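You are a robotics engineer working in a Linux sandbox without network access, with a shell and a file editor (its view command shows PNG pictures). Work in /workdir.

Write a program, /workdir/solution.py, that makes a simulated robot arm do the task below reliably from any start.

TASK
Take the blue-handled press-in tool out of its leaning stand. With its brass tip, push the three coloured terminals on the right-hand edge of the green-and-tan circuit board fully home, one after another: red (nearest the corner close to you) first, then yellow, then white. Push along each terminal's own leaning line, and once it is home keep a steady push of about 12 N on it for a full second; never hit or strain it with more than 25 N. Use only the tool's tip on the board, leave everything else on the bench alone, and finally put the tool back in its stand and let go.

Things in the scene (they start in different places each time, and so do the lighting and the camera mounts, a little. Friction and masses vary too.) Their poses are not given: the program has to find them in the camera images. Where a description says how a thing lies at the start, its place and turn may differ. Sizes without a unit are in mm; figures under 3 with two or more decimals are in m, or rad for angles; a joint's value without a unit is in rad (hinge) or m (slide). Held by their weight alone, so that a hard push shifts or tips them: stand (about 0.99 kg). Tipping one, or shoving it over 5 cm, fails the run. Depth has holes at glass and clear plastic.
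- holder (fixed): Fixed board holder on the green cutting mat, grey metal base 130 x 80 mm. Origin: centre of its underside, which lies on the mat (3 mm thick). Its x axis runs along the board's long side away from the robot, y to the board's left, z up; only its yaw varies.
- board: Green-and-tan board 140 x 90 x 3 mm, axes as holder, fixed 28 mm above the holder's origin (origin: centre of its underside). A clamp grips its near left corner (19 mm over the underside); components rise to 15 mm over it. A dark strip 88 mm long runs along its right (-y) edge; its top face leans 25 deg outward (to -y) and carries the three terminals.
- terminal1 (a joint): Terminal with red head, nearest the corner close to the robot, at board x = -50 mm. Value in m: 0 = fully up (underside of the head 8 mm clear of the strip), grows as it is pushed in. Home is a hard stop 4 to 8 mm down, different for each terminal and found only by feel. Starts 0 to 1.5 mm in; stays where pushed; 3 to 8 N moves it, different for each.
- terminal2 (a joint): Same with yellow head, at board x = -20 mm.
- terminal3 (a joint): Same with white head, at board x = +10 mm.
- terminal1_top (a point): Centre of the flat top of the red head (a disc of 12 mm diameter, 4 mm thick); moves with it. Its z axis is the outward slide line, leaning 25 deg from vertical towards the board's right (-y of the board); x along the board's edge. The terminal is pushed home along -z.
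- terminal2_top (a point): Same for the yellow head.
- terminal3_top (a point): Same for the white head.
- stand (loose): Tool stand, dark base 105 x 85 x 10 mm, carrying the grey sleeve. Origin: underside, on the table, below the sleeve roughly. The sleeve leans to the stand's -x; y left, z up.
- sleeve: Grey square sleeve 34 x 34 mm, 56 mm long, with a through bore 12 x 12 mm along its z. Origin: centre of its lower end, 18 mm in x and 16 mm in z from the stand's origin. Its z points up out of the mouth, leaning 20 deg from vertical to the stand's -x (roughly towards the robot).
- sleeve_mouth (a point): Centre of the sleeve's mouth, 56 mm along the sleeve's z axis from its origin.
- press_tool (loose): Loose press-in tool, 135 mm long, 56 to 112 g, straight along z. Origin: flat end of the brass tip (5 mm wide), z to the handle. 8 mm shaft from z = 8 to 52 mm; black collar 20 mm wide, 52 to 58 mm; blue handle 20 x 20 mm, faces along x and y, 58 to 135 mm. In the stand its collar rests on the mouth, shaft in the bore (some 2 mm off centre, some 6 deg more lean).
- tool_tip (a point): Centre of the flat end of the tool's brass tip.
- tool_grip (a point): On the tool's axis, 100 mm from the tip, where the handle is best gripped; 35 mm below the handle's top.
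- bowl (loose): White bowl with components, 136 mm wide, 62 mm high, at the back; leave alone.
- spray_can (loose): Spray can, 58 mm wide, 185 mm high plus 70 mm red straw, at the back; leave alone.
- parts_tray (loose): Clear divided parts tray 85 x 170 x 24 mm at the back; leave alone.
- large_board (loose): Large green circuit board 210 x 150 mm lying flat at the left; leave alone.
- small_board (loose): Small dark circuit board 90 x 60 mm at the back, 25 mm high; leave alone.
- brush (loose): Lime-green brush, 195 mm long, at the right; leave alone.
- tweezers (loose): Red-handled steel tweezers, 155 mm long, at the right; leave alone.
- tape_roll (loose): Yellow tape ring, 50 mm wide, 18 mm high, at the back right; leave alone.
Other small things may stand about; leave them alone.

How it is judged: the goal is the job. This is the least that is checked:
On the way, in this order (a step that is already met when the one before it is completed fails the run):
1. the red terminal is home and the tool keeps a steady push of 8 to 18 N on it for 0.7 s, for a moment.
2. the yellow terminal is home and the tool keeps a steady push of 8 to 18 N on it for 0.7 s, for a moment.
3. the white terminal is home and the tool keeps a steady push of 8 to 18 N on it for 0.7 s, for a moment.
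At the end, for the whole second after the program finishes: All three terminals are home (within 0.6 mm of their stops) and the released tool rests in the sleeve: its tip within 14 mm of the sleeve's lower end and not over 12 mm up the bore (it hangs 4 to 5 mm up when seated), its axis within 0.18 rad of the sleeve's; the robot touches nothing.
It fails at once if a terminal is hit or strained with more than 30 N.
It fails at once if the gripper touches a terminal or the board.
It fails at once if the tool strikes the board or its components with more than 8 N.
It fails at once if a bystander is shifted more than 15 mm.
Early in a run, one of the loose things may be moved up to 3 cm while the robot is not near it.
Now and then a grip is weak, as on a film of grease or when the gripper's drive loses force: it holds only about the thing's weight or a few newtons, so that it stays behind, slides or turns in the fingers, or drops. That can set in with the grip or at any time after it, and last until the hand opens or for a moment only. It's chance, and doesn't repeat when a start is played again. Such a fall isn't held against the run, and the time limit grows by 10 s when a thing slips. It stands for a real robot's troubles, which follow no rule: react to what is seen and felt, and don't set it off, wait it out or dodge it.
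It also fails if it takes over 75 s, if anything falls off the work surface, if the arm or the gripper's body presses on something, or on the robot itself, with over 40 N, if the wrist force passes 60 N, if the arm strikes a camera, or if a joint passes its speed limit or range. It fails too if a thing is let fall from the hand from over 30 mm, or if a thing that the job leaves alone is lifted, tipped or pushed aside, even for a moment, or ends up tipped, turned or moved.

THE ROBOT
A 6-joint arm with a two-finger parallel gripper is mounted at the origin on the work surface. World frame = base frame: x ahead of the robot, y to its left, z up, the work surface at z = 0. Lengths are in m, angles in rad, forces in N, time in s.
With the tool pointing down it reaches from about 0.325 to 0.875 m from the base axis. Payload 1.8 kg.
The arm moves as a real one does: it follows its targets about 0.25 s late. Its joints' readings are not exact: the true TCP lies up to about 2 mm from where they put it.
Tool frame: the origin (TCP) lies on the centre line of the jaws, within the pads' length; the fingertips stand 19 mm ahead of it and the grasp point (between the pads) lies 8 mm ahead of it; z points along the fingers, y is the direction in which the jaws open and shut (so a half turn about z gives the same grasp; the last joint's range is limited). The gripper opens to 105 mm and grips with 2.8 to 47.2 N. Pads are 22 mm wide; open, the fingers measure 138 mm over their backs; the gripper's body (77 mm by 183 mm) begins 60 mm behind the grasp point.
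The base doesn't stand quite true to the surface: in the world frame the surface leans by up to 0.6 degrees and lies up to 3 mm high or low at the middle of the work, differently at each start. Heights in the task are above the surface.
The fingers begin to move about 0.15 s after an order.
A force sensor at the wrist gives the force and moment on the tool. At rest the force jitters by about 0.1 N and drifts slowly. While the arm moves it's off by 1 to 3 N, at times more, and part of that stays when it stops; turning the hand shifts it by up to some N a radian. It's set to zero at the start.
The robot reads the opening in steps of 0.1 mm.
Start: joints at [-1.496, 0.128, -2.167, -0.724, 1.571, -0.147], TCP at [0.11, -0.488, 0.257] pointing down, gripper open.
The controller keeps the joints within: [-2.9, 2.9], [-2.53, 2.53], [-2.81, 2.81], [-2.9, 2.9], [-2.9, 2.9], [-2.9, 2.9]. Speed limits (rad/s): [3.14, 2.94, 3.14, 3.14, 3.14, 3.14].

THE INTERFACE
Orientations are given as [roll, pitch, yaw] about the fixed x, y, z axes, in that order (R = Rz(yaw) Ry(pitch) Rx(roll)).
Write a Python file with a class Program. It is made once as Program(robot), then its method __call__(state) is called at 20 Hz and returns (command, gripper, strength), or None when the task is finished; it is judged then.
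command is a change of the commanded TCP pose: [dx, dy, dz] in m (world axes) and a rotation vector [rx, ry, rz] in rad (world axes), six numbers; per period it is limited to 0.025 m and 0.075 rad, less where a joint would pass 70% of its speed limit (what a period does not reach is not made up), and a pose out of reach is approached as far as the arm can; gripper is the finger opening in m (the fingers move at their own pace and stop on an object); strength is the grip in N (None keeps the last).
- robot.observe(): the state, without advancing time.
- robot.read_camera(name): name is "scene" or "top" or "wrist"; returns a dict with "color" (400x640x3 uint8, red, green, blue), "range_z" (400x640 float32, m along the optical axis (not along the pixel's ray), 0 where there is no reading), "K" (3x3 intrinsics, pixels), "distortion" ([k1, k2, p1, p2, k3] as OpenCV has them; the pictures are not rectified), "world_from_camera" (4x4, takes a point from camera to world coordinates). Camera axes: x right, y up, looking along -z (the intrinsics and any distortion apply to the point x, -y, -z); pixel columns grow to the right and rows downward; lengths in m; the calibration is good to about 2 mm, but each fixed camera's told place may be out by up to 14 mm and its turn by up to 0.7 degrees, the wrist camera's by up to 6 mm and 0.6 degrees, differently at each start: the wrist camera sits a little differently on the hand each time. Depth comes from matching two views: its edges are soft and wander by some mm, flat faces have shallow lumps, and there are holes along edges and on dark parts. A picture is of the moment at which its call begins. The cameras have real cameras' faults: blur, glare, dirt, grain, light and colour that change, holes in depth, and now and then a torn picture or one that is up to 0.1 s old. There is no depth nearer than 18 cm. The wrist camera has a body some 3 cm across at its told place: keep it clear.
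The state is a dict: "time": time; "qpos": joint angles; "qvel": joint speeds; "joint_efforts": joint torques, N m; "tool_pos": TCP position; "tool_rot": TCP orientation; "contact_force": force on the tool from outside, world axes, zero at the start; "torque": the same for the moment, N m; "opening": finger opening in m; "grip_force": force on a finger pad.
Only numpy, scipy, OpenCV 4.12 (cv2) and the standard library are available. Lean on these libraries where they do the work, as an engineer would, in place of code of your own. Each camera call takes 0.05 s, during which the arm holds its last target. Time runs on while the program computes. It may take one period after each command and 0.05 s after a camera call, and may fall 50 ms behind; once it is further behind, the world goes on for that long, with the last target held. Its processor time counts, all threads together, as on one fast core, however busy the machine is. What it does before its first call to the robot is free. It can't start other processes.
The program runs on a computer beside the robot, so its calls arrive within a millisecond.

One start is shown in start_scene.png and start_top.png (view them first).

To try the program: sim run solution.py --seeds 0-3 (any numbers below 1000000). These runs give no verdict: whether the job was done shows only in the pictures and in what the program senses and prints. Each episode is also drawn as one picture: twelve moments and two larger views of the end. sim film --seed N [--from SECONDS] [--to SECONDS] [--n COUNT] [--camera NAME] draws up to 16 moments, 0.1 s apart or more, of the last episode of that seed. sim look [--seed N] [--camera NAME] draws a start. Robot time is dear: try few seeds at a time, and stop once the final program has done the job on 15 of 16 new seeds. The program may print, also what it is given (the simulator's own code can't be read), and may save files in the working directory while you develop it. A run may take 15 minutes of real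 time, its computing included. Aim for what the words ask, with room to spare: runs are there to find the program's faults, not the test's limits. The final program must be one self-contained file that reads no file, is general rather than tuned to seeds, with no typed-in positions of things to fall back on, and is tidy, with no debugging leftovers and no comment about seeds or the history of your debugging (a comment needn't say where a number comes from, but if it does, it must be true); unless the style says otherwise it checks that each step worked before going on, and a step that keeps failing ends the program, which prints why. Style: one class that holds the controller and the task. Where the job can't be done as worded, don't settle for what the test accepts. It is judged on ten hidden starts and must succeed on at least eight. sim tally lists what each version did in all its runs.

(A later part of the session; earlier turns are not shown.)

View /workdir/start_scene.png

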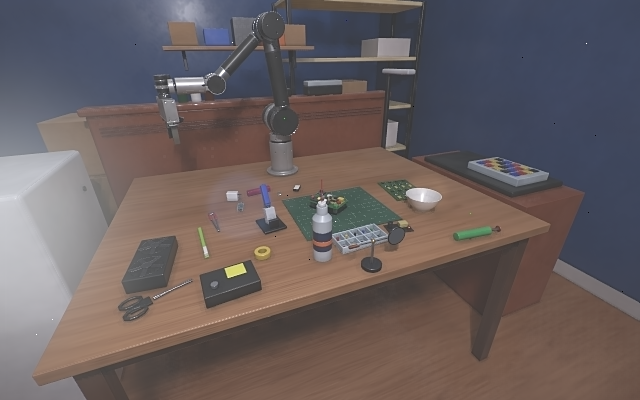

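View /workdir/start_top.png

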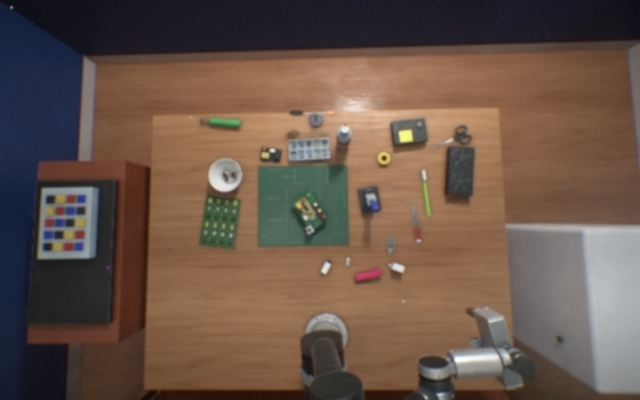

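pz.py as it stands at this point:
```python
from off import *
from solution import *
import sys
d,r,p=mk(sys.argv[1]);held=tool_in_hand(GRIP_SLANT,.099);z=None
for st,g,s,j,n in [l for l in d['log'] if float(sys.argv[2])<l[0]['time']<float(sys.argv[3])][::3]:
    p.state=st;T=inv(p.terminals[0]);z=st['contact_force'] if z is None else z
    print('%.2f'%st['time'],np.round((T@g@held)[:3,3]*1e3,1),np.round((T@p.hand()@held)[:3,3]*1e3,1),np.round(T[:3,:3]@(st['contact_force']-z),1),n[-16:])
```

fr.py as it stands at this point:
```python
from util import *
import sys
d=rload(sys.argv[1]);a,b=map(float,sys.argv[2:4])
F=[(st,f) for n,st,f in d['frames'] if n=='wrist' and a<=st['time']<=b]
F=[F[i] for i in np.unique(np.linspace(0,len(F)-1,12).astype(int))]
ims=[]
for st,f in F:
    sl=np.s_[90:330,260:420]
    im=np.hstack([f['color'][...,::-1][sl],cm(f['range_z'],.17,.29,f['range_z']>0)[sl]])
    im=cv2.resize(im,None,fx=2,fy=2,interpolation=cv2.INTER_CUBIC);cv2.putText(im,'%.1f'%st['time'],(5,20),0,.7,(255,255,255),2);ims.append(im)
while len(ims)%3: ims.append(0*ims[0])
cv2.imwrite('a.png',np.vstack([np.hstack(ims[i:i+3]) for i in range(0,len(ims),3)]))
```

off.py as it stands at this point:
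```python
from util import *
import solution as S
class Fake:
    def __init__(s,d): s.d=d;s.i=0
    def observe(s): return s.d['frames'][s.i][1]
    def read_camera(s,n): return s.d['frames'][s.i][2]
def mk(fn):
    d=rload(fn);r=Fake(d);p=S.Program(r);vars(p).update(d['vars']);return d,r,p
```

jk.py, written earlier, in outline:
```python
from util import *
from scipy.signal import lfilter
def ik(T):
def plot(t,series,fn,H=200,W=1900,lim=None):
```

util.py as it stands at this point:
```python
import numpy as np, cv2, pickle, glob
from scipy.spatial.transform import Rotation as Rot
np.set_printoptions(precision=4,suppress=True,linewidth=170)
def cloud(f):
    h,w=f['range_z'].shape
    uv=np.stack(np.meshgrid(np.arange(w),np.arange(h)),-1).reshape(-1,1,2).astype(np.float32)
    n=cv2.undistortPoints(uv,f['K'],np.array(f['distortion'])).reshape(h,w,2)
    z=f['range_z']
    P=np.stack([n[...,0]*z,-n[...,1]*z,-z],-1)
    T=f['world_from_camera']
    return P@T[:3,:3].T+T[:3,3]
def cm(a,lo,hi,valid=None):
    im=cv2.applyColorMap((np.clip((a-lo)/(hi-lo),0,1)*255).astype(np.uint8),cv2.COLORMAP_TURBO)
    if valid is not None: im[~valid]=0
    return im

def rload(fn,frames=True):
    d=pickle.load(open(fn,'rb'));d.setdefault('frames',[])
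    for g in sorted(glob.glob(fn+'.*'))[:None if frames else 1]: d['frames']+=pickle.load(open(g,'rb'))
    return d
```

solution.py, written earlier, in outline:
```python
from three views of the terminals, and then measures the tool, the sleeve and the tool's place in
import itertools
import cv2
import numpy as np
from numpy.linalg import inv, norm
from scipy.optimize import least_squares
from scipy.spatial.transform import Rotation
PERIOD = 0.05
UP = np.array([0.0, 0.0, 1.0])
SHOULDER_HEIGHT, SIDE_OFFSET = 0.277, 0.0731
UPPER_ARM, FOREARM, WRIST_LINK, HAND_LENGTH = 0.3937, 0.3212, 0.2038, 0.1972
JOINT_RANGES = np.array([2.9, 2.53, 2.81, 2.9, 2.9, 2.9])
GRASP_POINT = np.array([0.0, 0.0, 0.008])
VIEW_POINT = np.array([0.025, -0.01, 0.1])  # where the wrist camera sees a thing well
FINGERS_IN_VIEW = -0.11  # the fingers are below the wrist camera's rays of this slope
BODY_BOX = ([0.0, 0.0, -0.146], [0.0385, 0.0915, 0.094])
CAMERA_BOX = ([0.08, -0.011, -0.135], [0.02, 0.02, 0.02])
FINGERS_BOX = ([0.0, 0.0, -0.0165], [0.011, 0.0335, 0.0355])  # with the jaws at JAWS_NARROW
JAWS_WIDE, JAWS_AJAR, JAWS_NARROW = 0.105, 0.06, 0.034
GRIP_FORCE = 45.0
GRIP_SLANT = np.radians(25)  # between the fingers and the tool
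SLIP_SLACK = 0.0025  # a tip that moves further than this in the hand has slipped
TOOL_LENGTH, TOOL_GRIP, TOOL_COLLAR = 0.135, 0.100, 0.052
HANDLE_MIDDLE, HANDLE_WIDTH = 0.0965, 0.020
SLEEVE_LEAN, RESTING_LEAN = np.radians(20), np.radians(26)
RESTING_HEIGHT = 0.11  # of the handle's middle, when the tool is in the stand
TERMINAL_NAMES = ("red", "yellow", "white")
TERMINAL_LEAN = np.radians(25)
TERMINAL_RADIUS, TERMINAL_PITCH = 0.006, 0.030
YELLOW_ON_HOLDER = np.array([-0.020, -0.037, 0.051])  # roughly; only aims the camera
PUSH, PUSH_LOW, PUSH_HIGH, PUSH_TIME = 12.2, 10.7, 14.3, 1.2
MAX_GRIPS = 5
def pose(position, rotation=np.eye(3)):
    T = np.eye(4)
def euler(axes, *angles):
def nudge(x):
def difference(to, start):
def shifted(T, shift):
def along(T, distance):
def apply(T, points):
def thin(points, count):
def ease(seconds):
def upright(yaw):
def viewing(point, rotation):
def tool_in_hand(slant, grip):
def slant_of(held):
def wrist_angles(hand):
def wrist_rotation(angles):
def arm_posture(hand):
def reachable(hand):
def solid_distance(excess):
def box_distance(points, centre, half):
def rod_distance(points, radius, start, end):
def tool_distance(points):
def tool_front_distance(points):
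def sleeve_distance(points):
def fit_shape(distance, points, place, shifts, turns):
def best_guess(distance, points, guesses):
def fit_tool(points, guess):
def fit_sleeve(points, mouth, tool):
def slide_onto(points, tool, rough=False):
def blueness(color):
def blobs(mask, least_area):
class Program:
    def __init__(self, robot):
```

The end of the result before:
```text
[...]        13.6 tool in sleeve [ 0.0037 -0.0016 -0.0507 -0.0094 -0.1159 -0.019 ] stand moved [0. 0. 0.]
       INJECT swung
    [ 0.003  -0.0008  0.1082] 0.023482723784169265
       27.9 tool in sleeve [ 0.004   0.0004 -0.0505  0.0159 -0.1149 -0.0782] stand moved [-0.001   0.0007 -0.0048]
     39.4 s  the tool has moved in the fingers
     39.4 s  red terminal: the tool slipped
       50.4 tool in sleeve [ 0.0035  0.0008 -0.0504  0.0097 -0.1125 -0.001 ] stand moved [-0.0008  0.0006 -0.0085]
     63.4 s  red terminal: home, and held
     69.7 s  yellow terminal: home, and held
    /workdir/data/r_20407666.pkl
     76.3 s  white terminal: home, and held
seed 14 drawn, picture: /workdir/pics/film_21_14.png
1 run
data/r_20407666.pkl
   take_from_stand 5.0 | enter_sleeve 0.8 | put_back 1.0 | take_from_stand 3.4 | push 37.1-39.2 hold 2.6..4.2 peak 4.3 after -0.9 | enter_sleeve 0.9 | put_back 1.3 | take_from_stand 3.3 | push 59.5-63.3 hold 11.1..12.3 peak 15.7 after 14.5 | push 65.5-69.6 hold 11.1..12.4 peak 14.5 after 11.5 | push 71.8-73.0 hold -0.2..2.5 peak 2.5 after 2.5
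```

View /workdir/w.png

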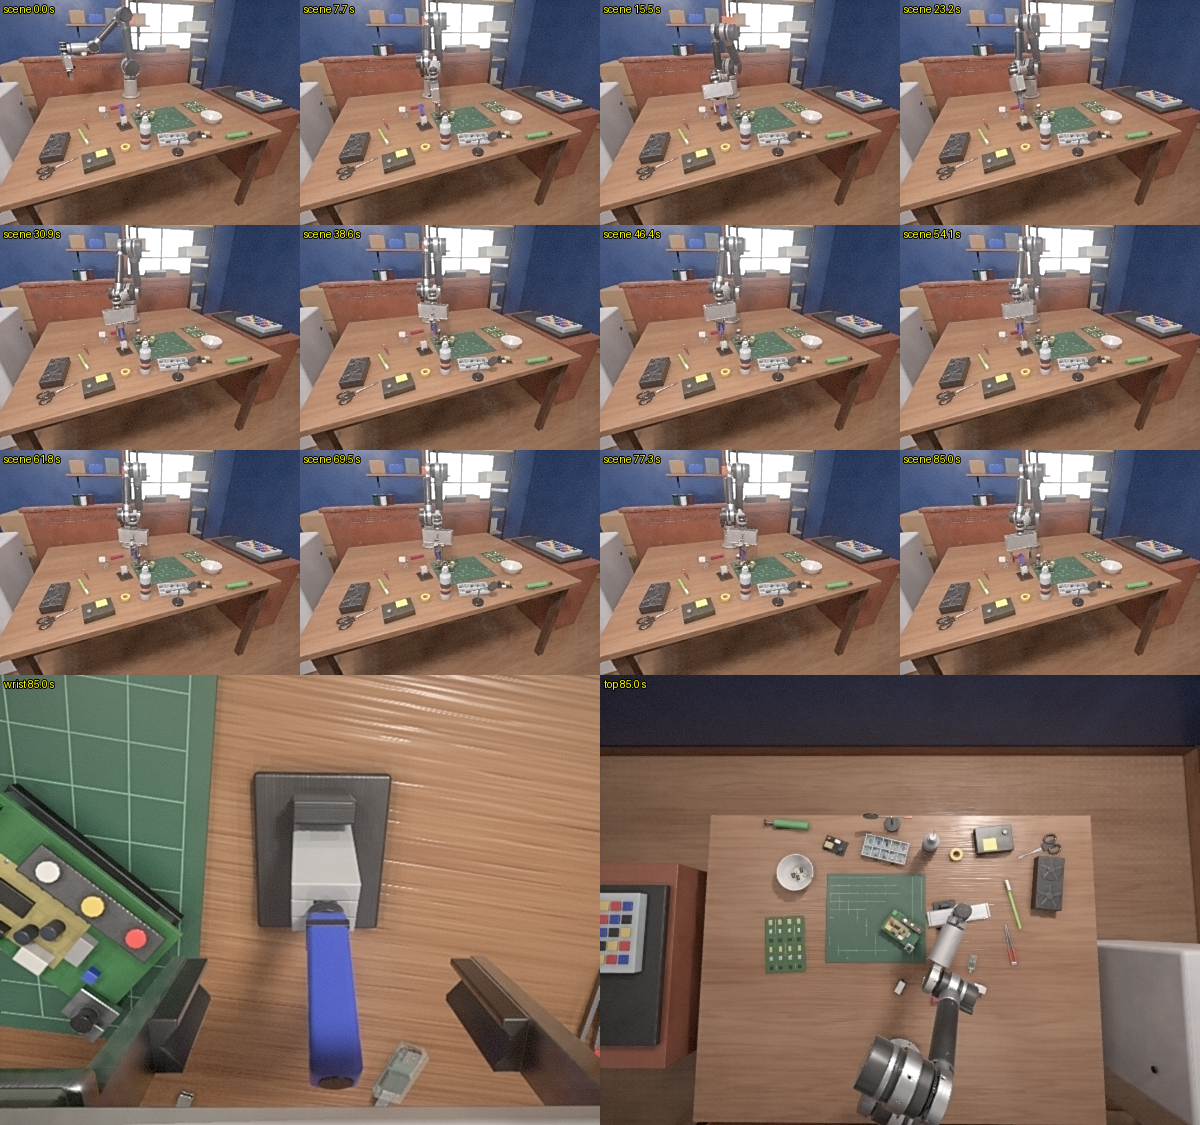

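```bash
cd /workdir; cp data/r_20407666* old/; python3 pz.py old/r_20226633.pkl 36 48; python3 fr.py old/r_20226633.pkl 37.5 47; cp a.png w.png
cat > o10.py <<'E'
from off import *
from solution import *
d,r,p=mk('old/r_20407666.pkl');o=p.see_bench();ims=[];print(p.terminals[1][:3,3],p.resting_handle(),apply(o[0],YELLOW_ON_HOLDER))
for i,(n,st,f) in enumerate(d['frames']):
    r.i=i
    if n=='wrist' and st['time']<13:
        t=p.see_terminals(p.terminals[1][:3,3],o[0,:3,0]);print(st['time'],None if t is None else t[:,:3,3].ravel());ims.append(f['color'][...,::-1])
ims=[ims[i] for i in np.linspace(0,len(ims)-1,6).astype(int)]
cv2.imwrite('a.png',np.vstack([np.hstack(ims[:3]),np.hstack(ims[3:])]))
E
python3 o10.py
```

View /workdir/w.png

View /workdir/a.png

```text
36.10 [ 1.  -0.3 -5.9] [-0.  -1.6 -3.9] [0. 0. 0.] _terminals/slide
36.25 [ 1.  -0.3 -3.9] [-0.1 -1.6 -3.9] [-0. -0.  0.] _terminals/slide
36.40 [ 1.  -0.3 -2.3] [-0.  -1.6 -3.9] [ 0.  -0.1  0.2] _terminals/slide
36.55 [ 1.  -0.3  2.1] [-0.  -1.6 -3.9] [-0.2  0.   0.1] _terminals/slide
36.70 [ 1.  -0.3  6.7] [ 0.6 -1.1 -3.8] [-2.8 -3.7 -4.6] _terminals/slide
36.85 [ 1.  -0.3 10.1] [ 3.   1.8 -3.6] [ -2.3  -2.5 -11. ] _terminals/slide
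37.05 [ 1.  -7.2  9.1] [6.6 3.6 1. ] [ -1.1  -2.  -12.5] s_terminals/move
37.20 [  0.9 -16.9   7.7] [4.8 0.  7.2] [ -1.9  -1.9 -12.3] s_terminals/move
37.35 [  0.9 -26.6   6.3] [ 2.2 -7.5 14.1] [ -1.7  -2.  -11.6] s_terminals/move
37.50 [  0.9 -30.3   5.8] [ -0.8 -14.7  12.1] [ -2.1  -1.4 -12.3] settle/rest/wait
37.65 [  0.9 -30.3   5.8] [  0.2 -22.8   7.5] [ -1.9  -2.4 -12.1] settle/rest/wait
37.80 [  0.9 -30.3   5.8] [  1.5 -26.8   6.1] [ -1.9  -1.9 -12.1] nals/settle/rest
37.95 [  0.9 -30.3   5.8] [  2.1 -28.2   6.5] [ -1.8  -1.9 -12.1] terminals/settle
38.10 [  0.9 -30.3   5.8] [  2.1 -28.6   6.4] [ -1.8  -1.9 -12. ] terminals/settle
38.30 [  0.9 -30.3   4.5] [  1.8 -29.1   5.8] [ -2.1  -2.  -12.1] minals/push_home
38.45 [  0.9 -30.3   3.1] [  1.4 -29.2   5.2] [ -2.2  -1.9 -11.7] minals/push_home
38.65 [  0.9 -30.3   1.5] [  1.3 -28.7   2.8] [ -1.9  -2.2 -11.9] minals/push_home
38.85 [  0.9 -30.3   0.6] [  0.9 -29.6   1.7] [-1.8 -1.3 -8.2] minals/push_home
39.00 [  0.9 -30.3   0.1] [  0.4 -30.6   1.7] [-1.5 -0.9 -6. ] minals/push_home
39.20 [  0.9 -30.3  -0.4] [  0.2 -31.2   1.4] [-1.2 -0.1 -4.9] minals/push_home
39.35 [  0.9 -30.3  -0.8] [  0.1 -31.4   1.2] [-1.4 -0.3 -5.1] minals/push_home
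39.55 [  0.9 -30.3  -1.3] [  0.  -31.7   0.9] [-1.4 -0.1 -4.9] minals/push_home
39.75 [  0.9 -30.3  -1.8] [ -0.1 -32.    0.8] [-0.8 -0.2 -5. ] minals/push_home
39.90 [  0.9 -30.3  -2.2] [ -0.2 -32.1   0.6] [-1.4 -0.7 -5.1] minals/push_home
40.10 [  0.9 -30.3  -2.7] [ -0.3 -32.5   0.4] [-1.3 -0.4 -5. ] minals/push_home
40.25 [  0.9 -30.3  -3.1] [ -0.3 -32.7   0.2] [-1.4 -0.7 -5.2] minals/push_home
40.45 [  0.9 -30.3  -3.6] [ -0.4 -32.9   0. ] [-1.5 -0.5 -5.1] minals/push_home
40.65 [  0.9 -30.3  -4.1] [ -0.5 -33.2  -0.2] [-1.6 -0.4 -4.9] minals/push_home
40.80 [  0.9 -30.3  -4.5] [ -0.6 -33.4  -0.4] [-1.5 -0.1 -5. ] minals/push_home
41.00 [  0.9 -30.3  -5. ] [ -0.6 -33.6  -0.6] [-1.4 -0.3 -5. ] minals/push_home
41.15 [  0.9 -30.3  -5.3] [ -0.7 -33.9  -0.7] [-1.5 -0.4 -5. ] minals/push_home
41.35 [  0.9 -30.3  -5.8] [ -0.8 -34.1  -1. ] [-1.5 -0.3 -5. ] minals/push_home
41.55 [  0.9 -30.3  -6.4] [ -0.8 -34.4  -1.1] [-1.6 -0.5 -5. ] minals/push_home
41.70 [  0.9 -30.3  -6.7] [ -0.9 -34.6  -1.4] [-1.4 -0.2 -5. ] minals/push_home
41.90 [  0.9 -30.3  -7.2] [ -1.  -34.9  -1.6] [-1.3 -0.5 -4.9] minals/push_home
42.05 [  0.9 -30.3  -7.6] [ -1.  -35.1  -1.7] [-1.4 -0.6 -4.9] minals/push_home
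42.25 [  0.9 -30.3  -8.1] [ -1.1 -35.3  -2. ] [-1.5 -0.5 -5. ] minals/push_home
42.45 [  0.9 -30.3  -8.6] [ -1.1 -35.7  -2.2] [-1.6 -1.1 -5.1] minals/push_home
42.60 [  0.9 -30.3  -9. ] [ -1.2 -35.8  -2.4] [-1.5 -0.1 -5. ] minals/push_home
42.80 [  0.9 -30.3  -9.5] [ -1.3 -36.1  -2.7] [-1.4 -0.8 -5.3] minals/push_home
42.95 [  0.9 -30.3  -9.9] [ -1.4 -36.3  -2.8] [-1.4 -0.3 -4.8] minals/push_home
43.15 [  0.9 -30.3 -10.4] [ -1.4 -36.7  -2.9] [-1.6 -0.6 -4.6] minals/push_home
43.35 [  0.9 -30.3 -10.9] [ -1.6 -37.   -3. ] [-2.  -1.4 -5.1] minals/push_home
43.50 [  0.9 -30.3 -11.2] [ -1.6 -37.1  -3.3] [-2.  -1.4 -3.3] minals/push_home
43.70 [  0.9 -30.3 -11.5] [ -1.6 -37.2  -3.5] [-1.5 -1.  -2.5] minals/push_home
43.85 [  0.9 -30.3 -11.7] [ -1.7 -37.2  -3.6] [-1.4 -0.9 -1.8] minals/push_home
44.05 [  0.9 -30.3 -12.3] [ -1. -37.  -5.] [-2.2 -8.5 -9. ] minals/push_home
44.25 [  0.9 -30.3 -13.3] [ -0.4 -36.9  -6.6] [ -3.5 -11.1 -10.4] minals/push_home
44.40 [  0.9 -30.3 -14. ] [ -0.5 -37.1  -6.8] [ -3.2 -10.3  -9.1] minals/push_home
44.60 [  0.9 -30.3 -14.8] [ -0.5 -37.3  -7.5] [ -2.7 -10.1  -8. ] minals/push_home
44.75 [  0.9 -30.3 -15.5] [ -0.4 -37.3  -8.2] [ -2.1 -10.6  -8.5] minals/push_home
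44.95 [  0.9 -30.3 -16.4] [ -0.4 -37.5  -8.9] [ -1.6 -10.9  -8.4] minals/push_home
45.15 [  0.9 -30.3 -15.6] [ -0.4 -37.7  -9.7] [ -1.4 -10.5  -7.1] _terminals/slide
45.30 [  0.9 -30.3 -13.6] [ -0.5 -37.8  -9.8] [ -1.1 -10.1  -5.6] _terminals/slide
45.45 [  0.9 -30.3 -12.1] [ -0.4 -37.8  -9.7] [ -1.  -10.2  -5.6] _terminals/slide
45.60 [  0.9 -30.3  -8.2] [ -0.4 -37.8  -9.7] [ -1.  -10.1  -5.5] _terminals/slide
45.75 [  0.9 -30.3  -3.1] [ -0.1 -37.5  -9.7] [ -2.7 -12.5  -9.2] _terminals/slide
45.90 [  0.9 -30.3   2. ] [  1.8 -35.6  -8.7] [  0.8  -7.4 -11.5] _terminals/slide
46.05 [  0.9 -30.3   7.1] [  3.3 -31.7  -6.9] [ -2.1  -2.3 -12.3] _terminals/slide
46.20 [  0.9 -30.3   9.8] [  1.8 -28.    0.1] [ -2.   -2.2 -11.5] _terminals/slide
46.40 [  0.9 -30.3   6.7] [  0.6 -24.2   5.6] [ -1.4  -2.1 -12.1] s_terminals/move
46.55 [  0.9 -30.3   5.8] [ -0.2 -25.1   7.7] [ -1.8  -2.3 -11.9] settle/rest/wait
46.70 [  0.9 -30.3   5.8] [ -0.2 -25.1   7.8] [ -1.9  -1.9 -11.8] settle/rest/wait
46.85 [  0.9 -30.3   5.8] [ -0.2 -25.1   7.8] [ -1.9  -2.2 -11.8] nals/settle/rest
47.00 [  0.9 -30.3   5.8] [ -0.4 -25.9   8.5] [ -2.   -2.  -11.8] nals/settle/rest
47.15 [  0.9 -30.3   5.8] [ -0.6 -26.2   8.6] [ -2.   -2.  -11.7] nals/settle/rest
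47.30 [  0.9 -30.3   5.8] [ -1.1 -25.9   7.1] [ -2.  -2. -12.] nals/settle/rest
47.45 [  0.9 -30.3   5.8] [ -1.3 -25.9   6.8] [ -1.7  -2.1 -11.7] terminals/settle
47.60 [  0.9 -30.3   5.8] [ -1.3 -25.9   6.8] [ -1.8  -2.2 -11.8] terminals/settle
47.80 [  0.9 -30.3   4.5] [ -1.7 -26.8   7.3] [ -2.   -1.8 -11.6] minals/push_home
47.95 [  0.9 -30.3   3.1] [ -2.  -27.2   7.2] [ -1.9  -2.  -11.8] minals/push_home
[ 0.5053 -0.047   0.0516] [ 0.5103 -0.1797  0.1076] [ 0.5033 -0.0403  0.051 ]
3.1 None
3.15 None
3.2 None
3.25 None
3.3 None
5.05 [ 0.4878 -0.0715  0.0514  0.5051 -0.047   0.0515  0.5228 -0.0227  0.0522]
5.1 [ 0.4878 -0.0715  0.0513  0.5052 -0.0471  0.0515  0.5227 -0.0227  0.0521]
6.85 [ 0.4881 -0.0712  0.0518  0.5053 -0.047   0.0518  0.5226 -0.0225  0.0524]
6.9 [ 0.4881 -0.0712  0.0517  0.5052 -0.0469  0.0518  0.5226 -0.0225  0.0526]
8.65 None
8.7 None
8.75 None
8.8 [ 0.4879 -0.0715  0.0513  0.5052 -0.0469  0.0515  0.5232 -0.0223  0.0515]
8.85 None
10.6 [ 0.4881 -0.0715  0.0516  0.5054 -0.047   0.0515  0.5229 -0.0227  0.0521]
10.65 [ 0.4882 -0.0715  0.0516  0.5054 -0.047   0.0514  0.5228 -0.0226  0.0521]
```

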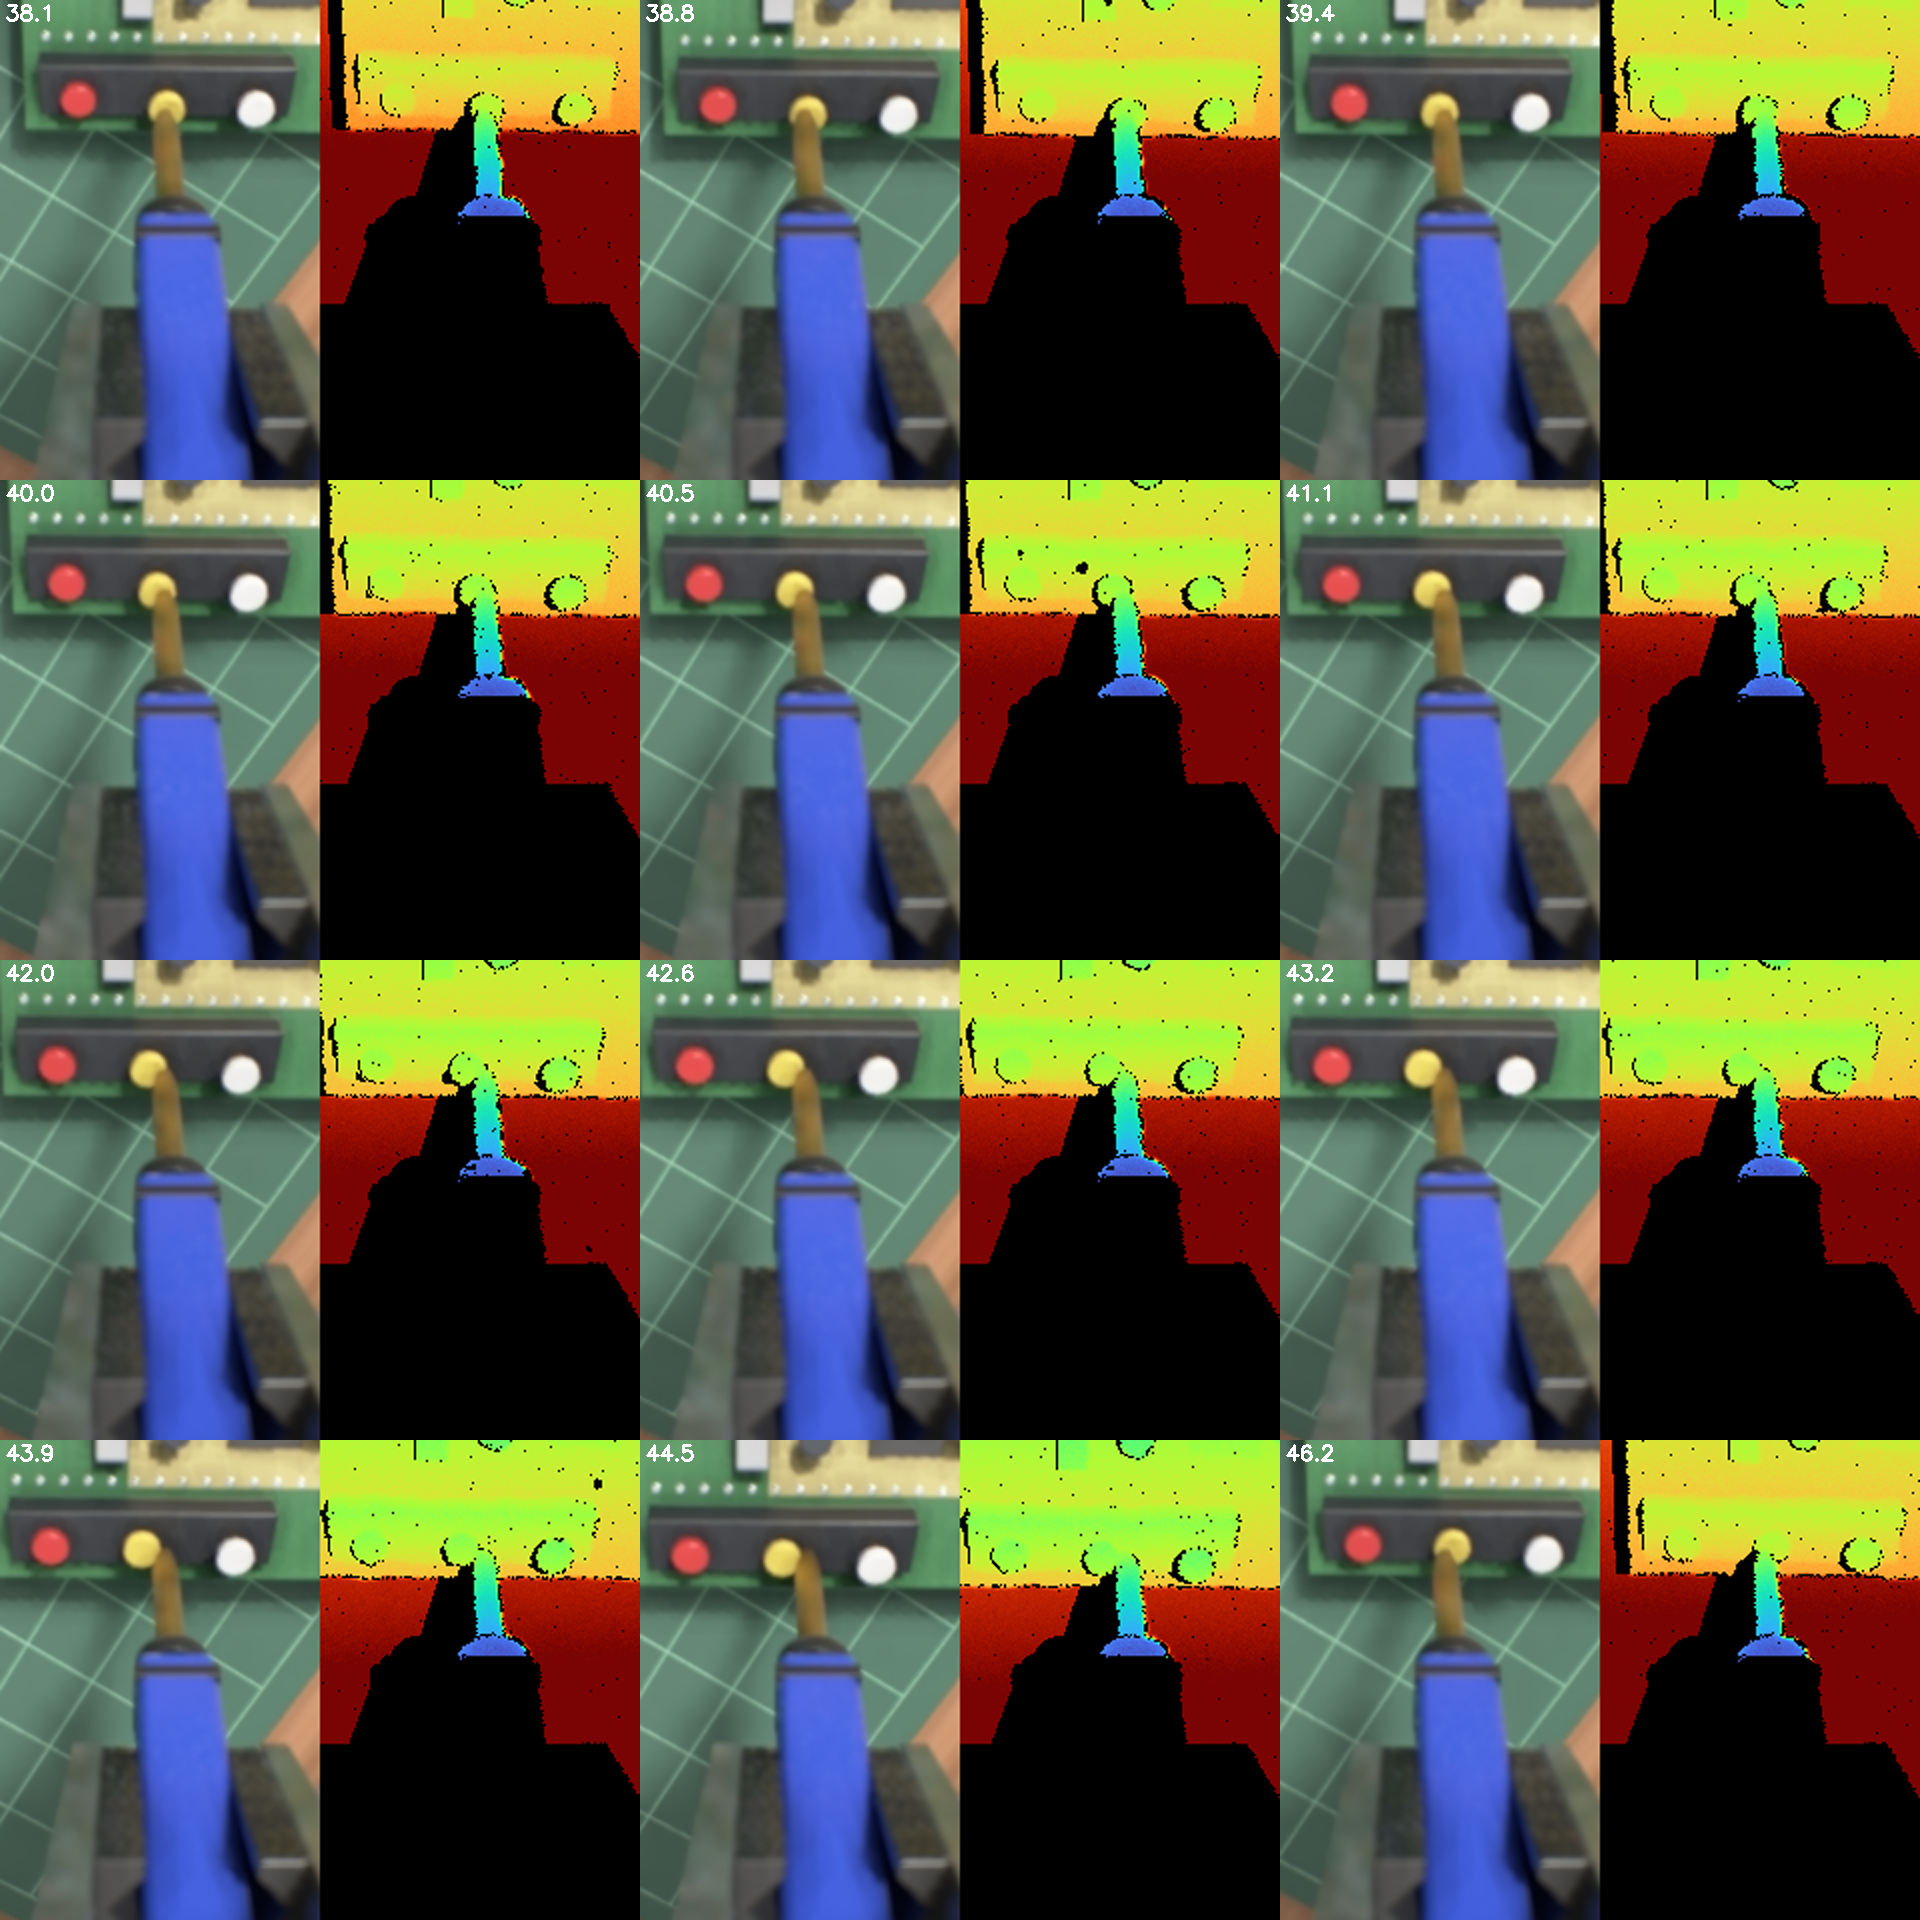

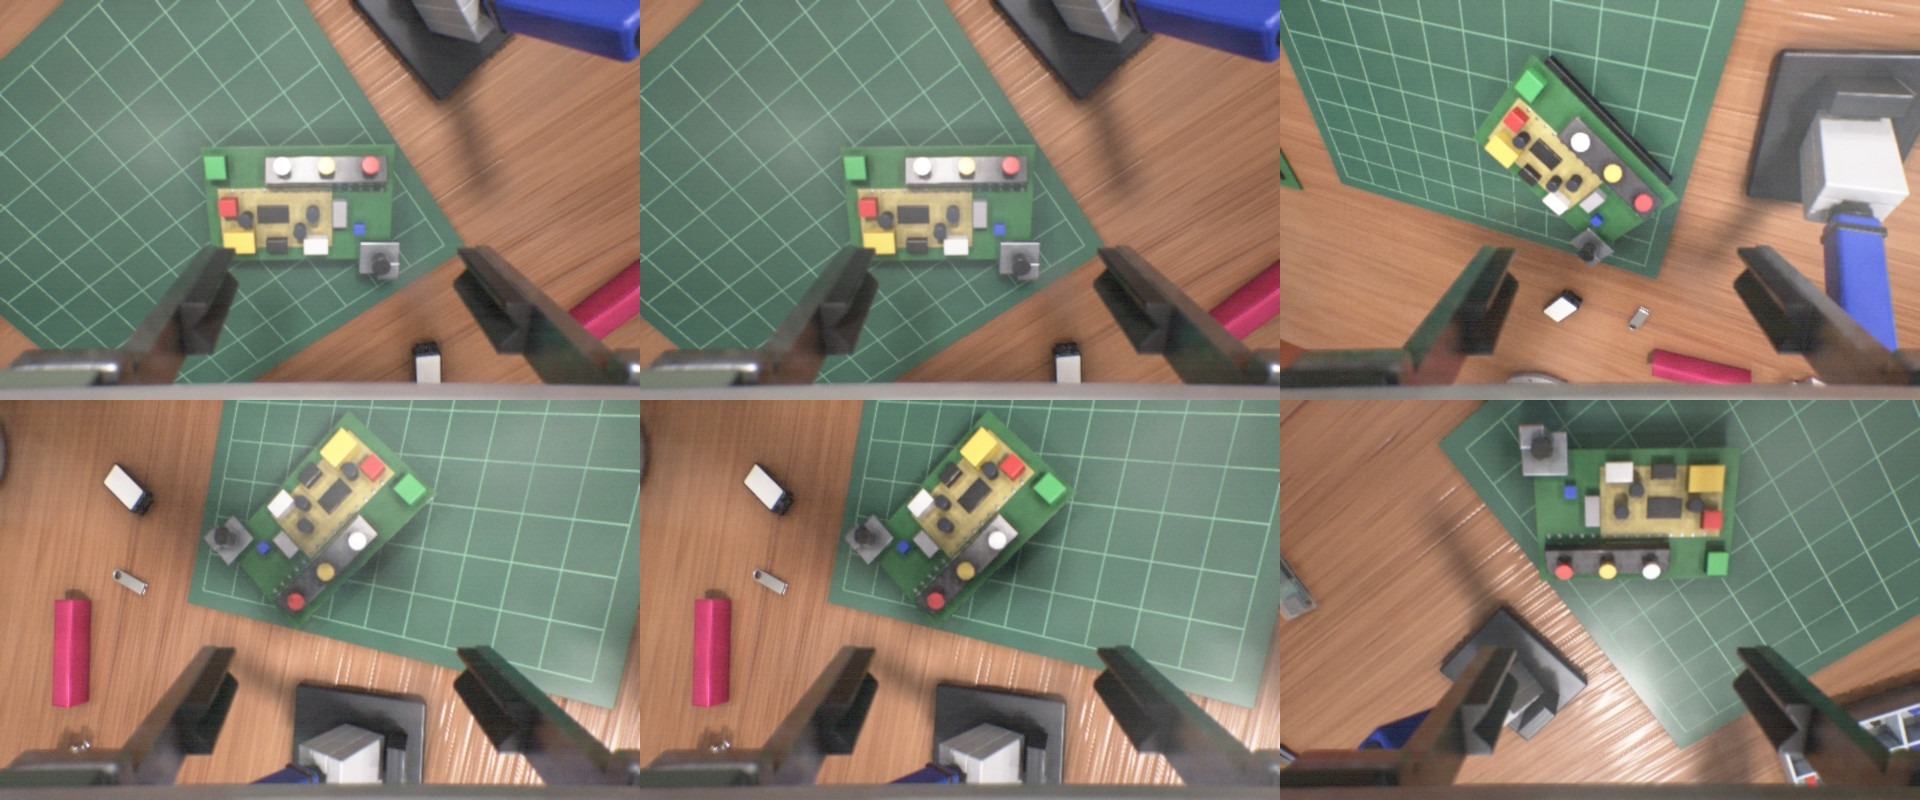

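```bash
cd /workdir; cat > jk2.py <<'E'
from jk import *
import sys
T,q,c=load(sys.argv[1]);L=pickle.load(open(sys.argv[1],'rb'))['log']
t=np.array([l[0]['time'] for l in L]);E=np.array([l[0]['joint_efforts'] for l in L])
k=(T>float(sys.argv[2]))&(T<float(sys.argv[3]));S=[]
for j in range(5):
    ref=np.interp(T-.22,T,c[:,j]);m=np.median(q[k,j]);e=np.interp(T,t,E[:,j])[k]
    S.append([(ref-q[:,j])[k]/.025,(q[k,j]-m)/.06,(e-np.median(e))/10])
plot(T[k],S,'a.png',H=240)
E
python3 jk2.py old/r_20226633.pkl 30 60
cat > lat.py <<'E'
from util import *
from solution import *
import sys,itertools
for fn in sys.argv[1:]:
    d=pickle.load(open(fn,'rb'));v=d['vars']
    if not isinstance(v.get('terminals'),list): continue
    held=tool_in_hand(GRIP_SLANT,.099);R=v['terminals'][0][:3,:3];o=[];L=d['log']
    H=lambda l:pose(l[0]['tool_pos'],euler('xyz',*l[0]['tool_rot']))
    for k,g in itertools.groupby(range(len(L)),lambda i:L[i][4]):
        g=list(g)
        if k.endswith('push_home'):
            e=np.array([difference(L[i][1]@held,H(L[i])@held)[:3]@R for i in g])*1e3
            w=np.array([difference(H(L[i])@held,L[g[-1]][1]@held)[:3]@R for i in range(g[-1],min(g[-1]+30,len(L)))])*1e3
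            w=w[w[:,2]<w[0,2]+1]
            o.append('%.1f/%.1f/%.1f out %.1f'%(norm(e[0,:2]),norm(e[10:,:2],axis=1).max(),abs(e[-1,2]),norm(w[:,:2],axis=1).max()))
    print(fn,o)
E
python3 lat.py old/r_*.pkl
```

View /workdir/a.png

```text
old/r_17979804.pkl []
old/r_18079755.pkl ['2.0/4.0/2.5 out 3.9', '0.2/3.7/3.0 out 3.7', '0.7/2.4/0.8 out 2.4']
old/r_19040901.pkl ['0.6/2.0/2.8 out 5.8', '0.7/2.5/1.5 out 4.0', '0.7/2.4/3.5 out 5.3', '0.6/2.5/2.0 out 5.7']
old/r_19041551.pkl ['0.1/1.5/1.9 out 6.5', '0.6/2.7/2.8 out 4.8', '0.1/2.9/3.2 out 4.5', '0.8/2.8/0.7 out 6.0']
old/r_19044550.pkl ['0.6/2.0/2.8 out 5.8', '0.7/2.5/1.5 out 4.0', '0.7/2.4/3.5 out 5.3', '0.6/2.5/2.0 out 5.7']
old/r_19183525.pkl ['0.1/1.9/2.6 out 6.0', '0.7/2.6/3.7 out 5.9', '1.0/2.4/1.7 out 5.8']
old/r_19547882.pkl ['0.2/1.4/2.1 out 3.8', '0.2/2.9/3.9 out 4.0', '2.2/2.8/1.1 out 4.3']
old/r_19548285.pkl ['0.4/1.2/1.8 out 5.1', '0.8/2.6/3.7 out 4.5', '2.0/3.2/1.2 out 4.4']
old/r_19674687.pkl ['0.7/1.9/2.8 out 5.7', '1.6/2.8/2.9 out 4.9', '2.2/2.4/1.3 out 4.6']
old/r_19719445.pkl ['0.7/2.0/1.1 out 2.1', '1.8/2.0/1.4 out 2.0', '1.7/3.0/1.3 out 3.1']
old/r_19720603.pkl ['0.7/2.0/1.1 out 2.1', '1.8/2.0/1.4 out 2.0', '1.7/3.0/1.3 out 3.1']
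old/r_20226633.pkl ['0.9/1.7/3.0 out 4.5', '2.0/7.4/7.5 out 7.6', '4.9/2.2/5.3 out 4.0', '2.3/2.9/2.5 out 2.2']
old/r_20407666.pkl ['0.7/0.7/1.7 out 2.6', '2.1/2.3/3.1 out 4.6', '1.7/2.4/4.3 out 4.4', '2.6/2.4/2.8 out 1.3']
```

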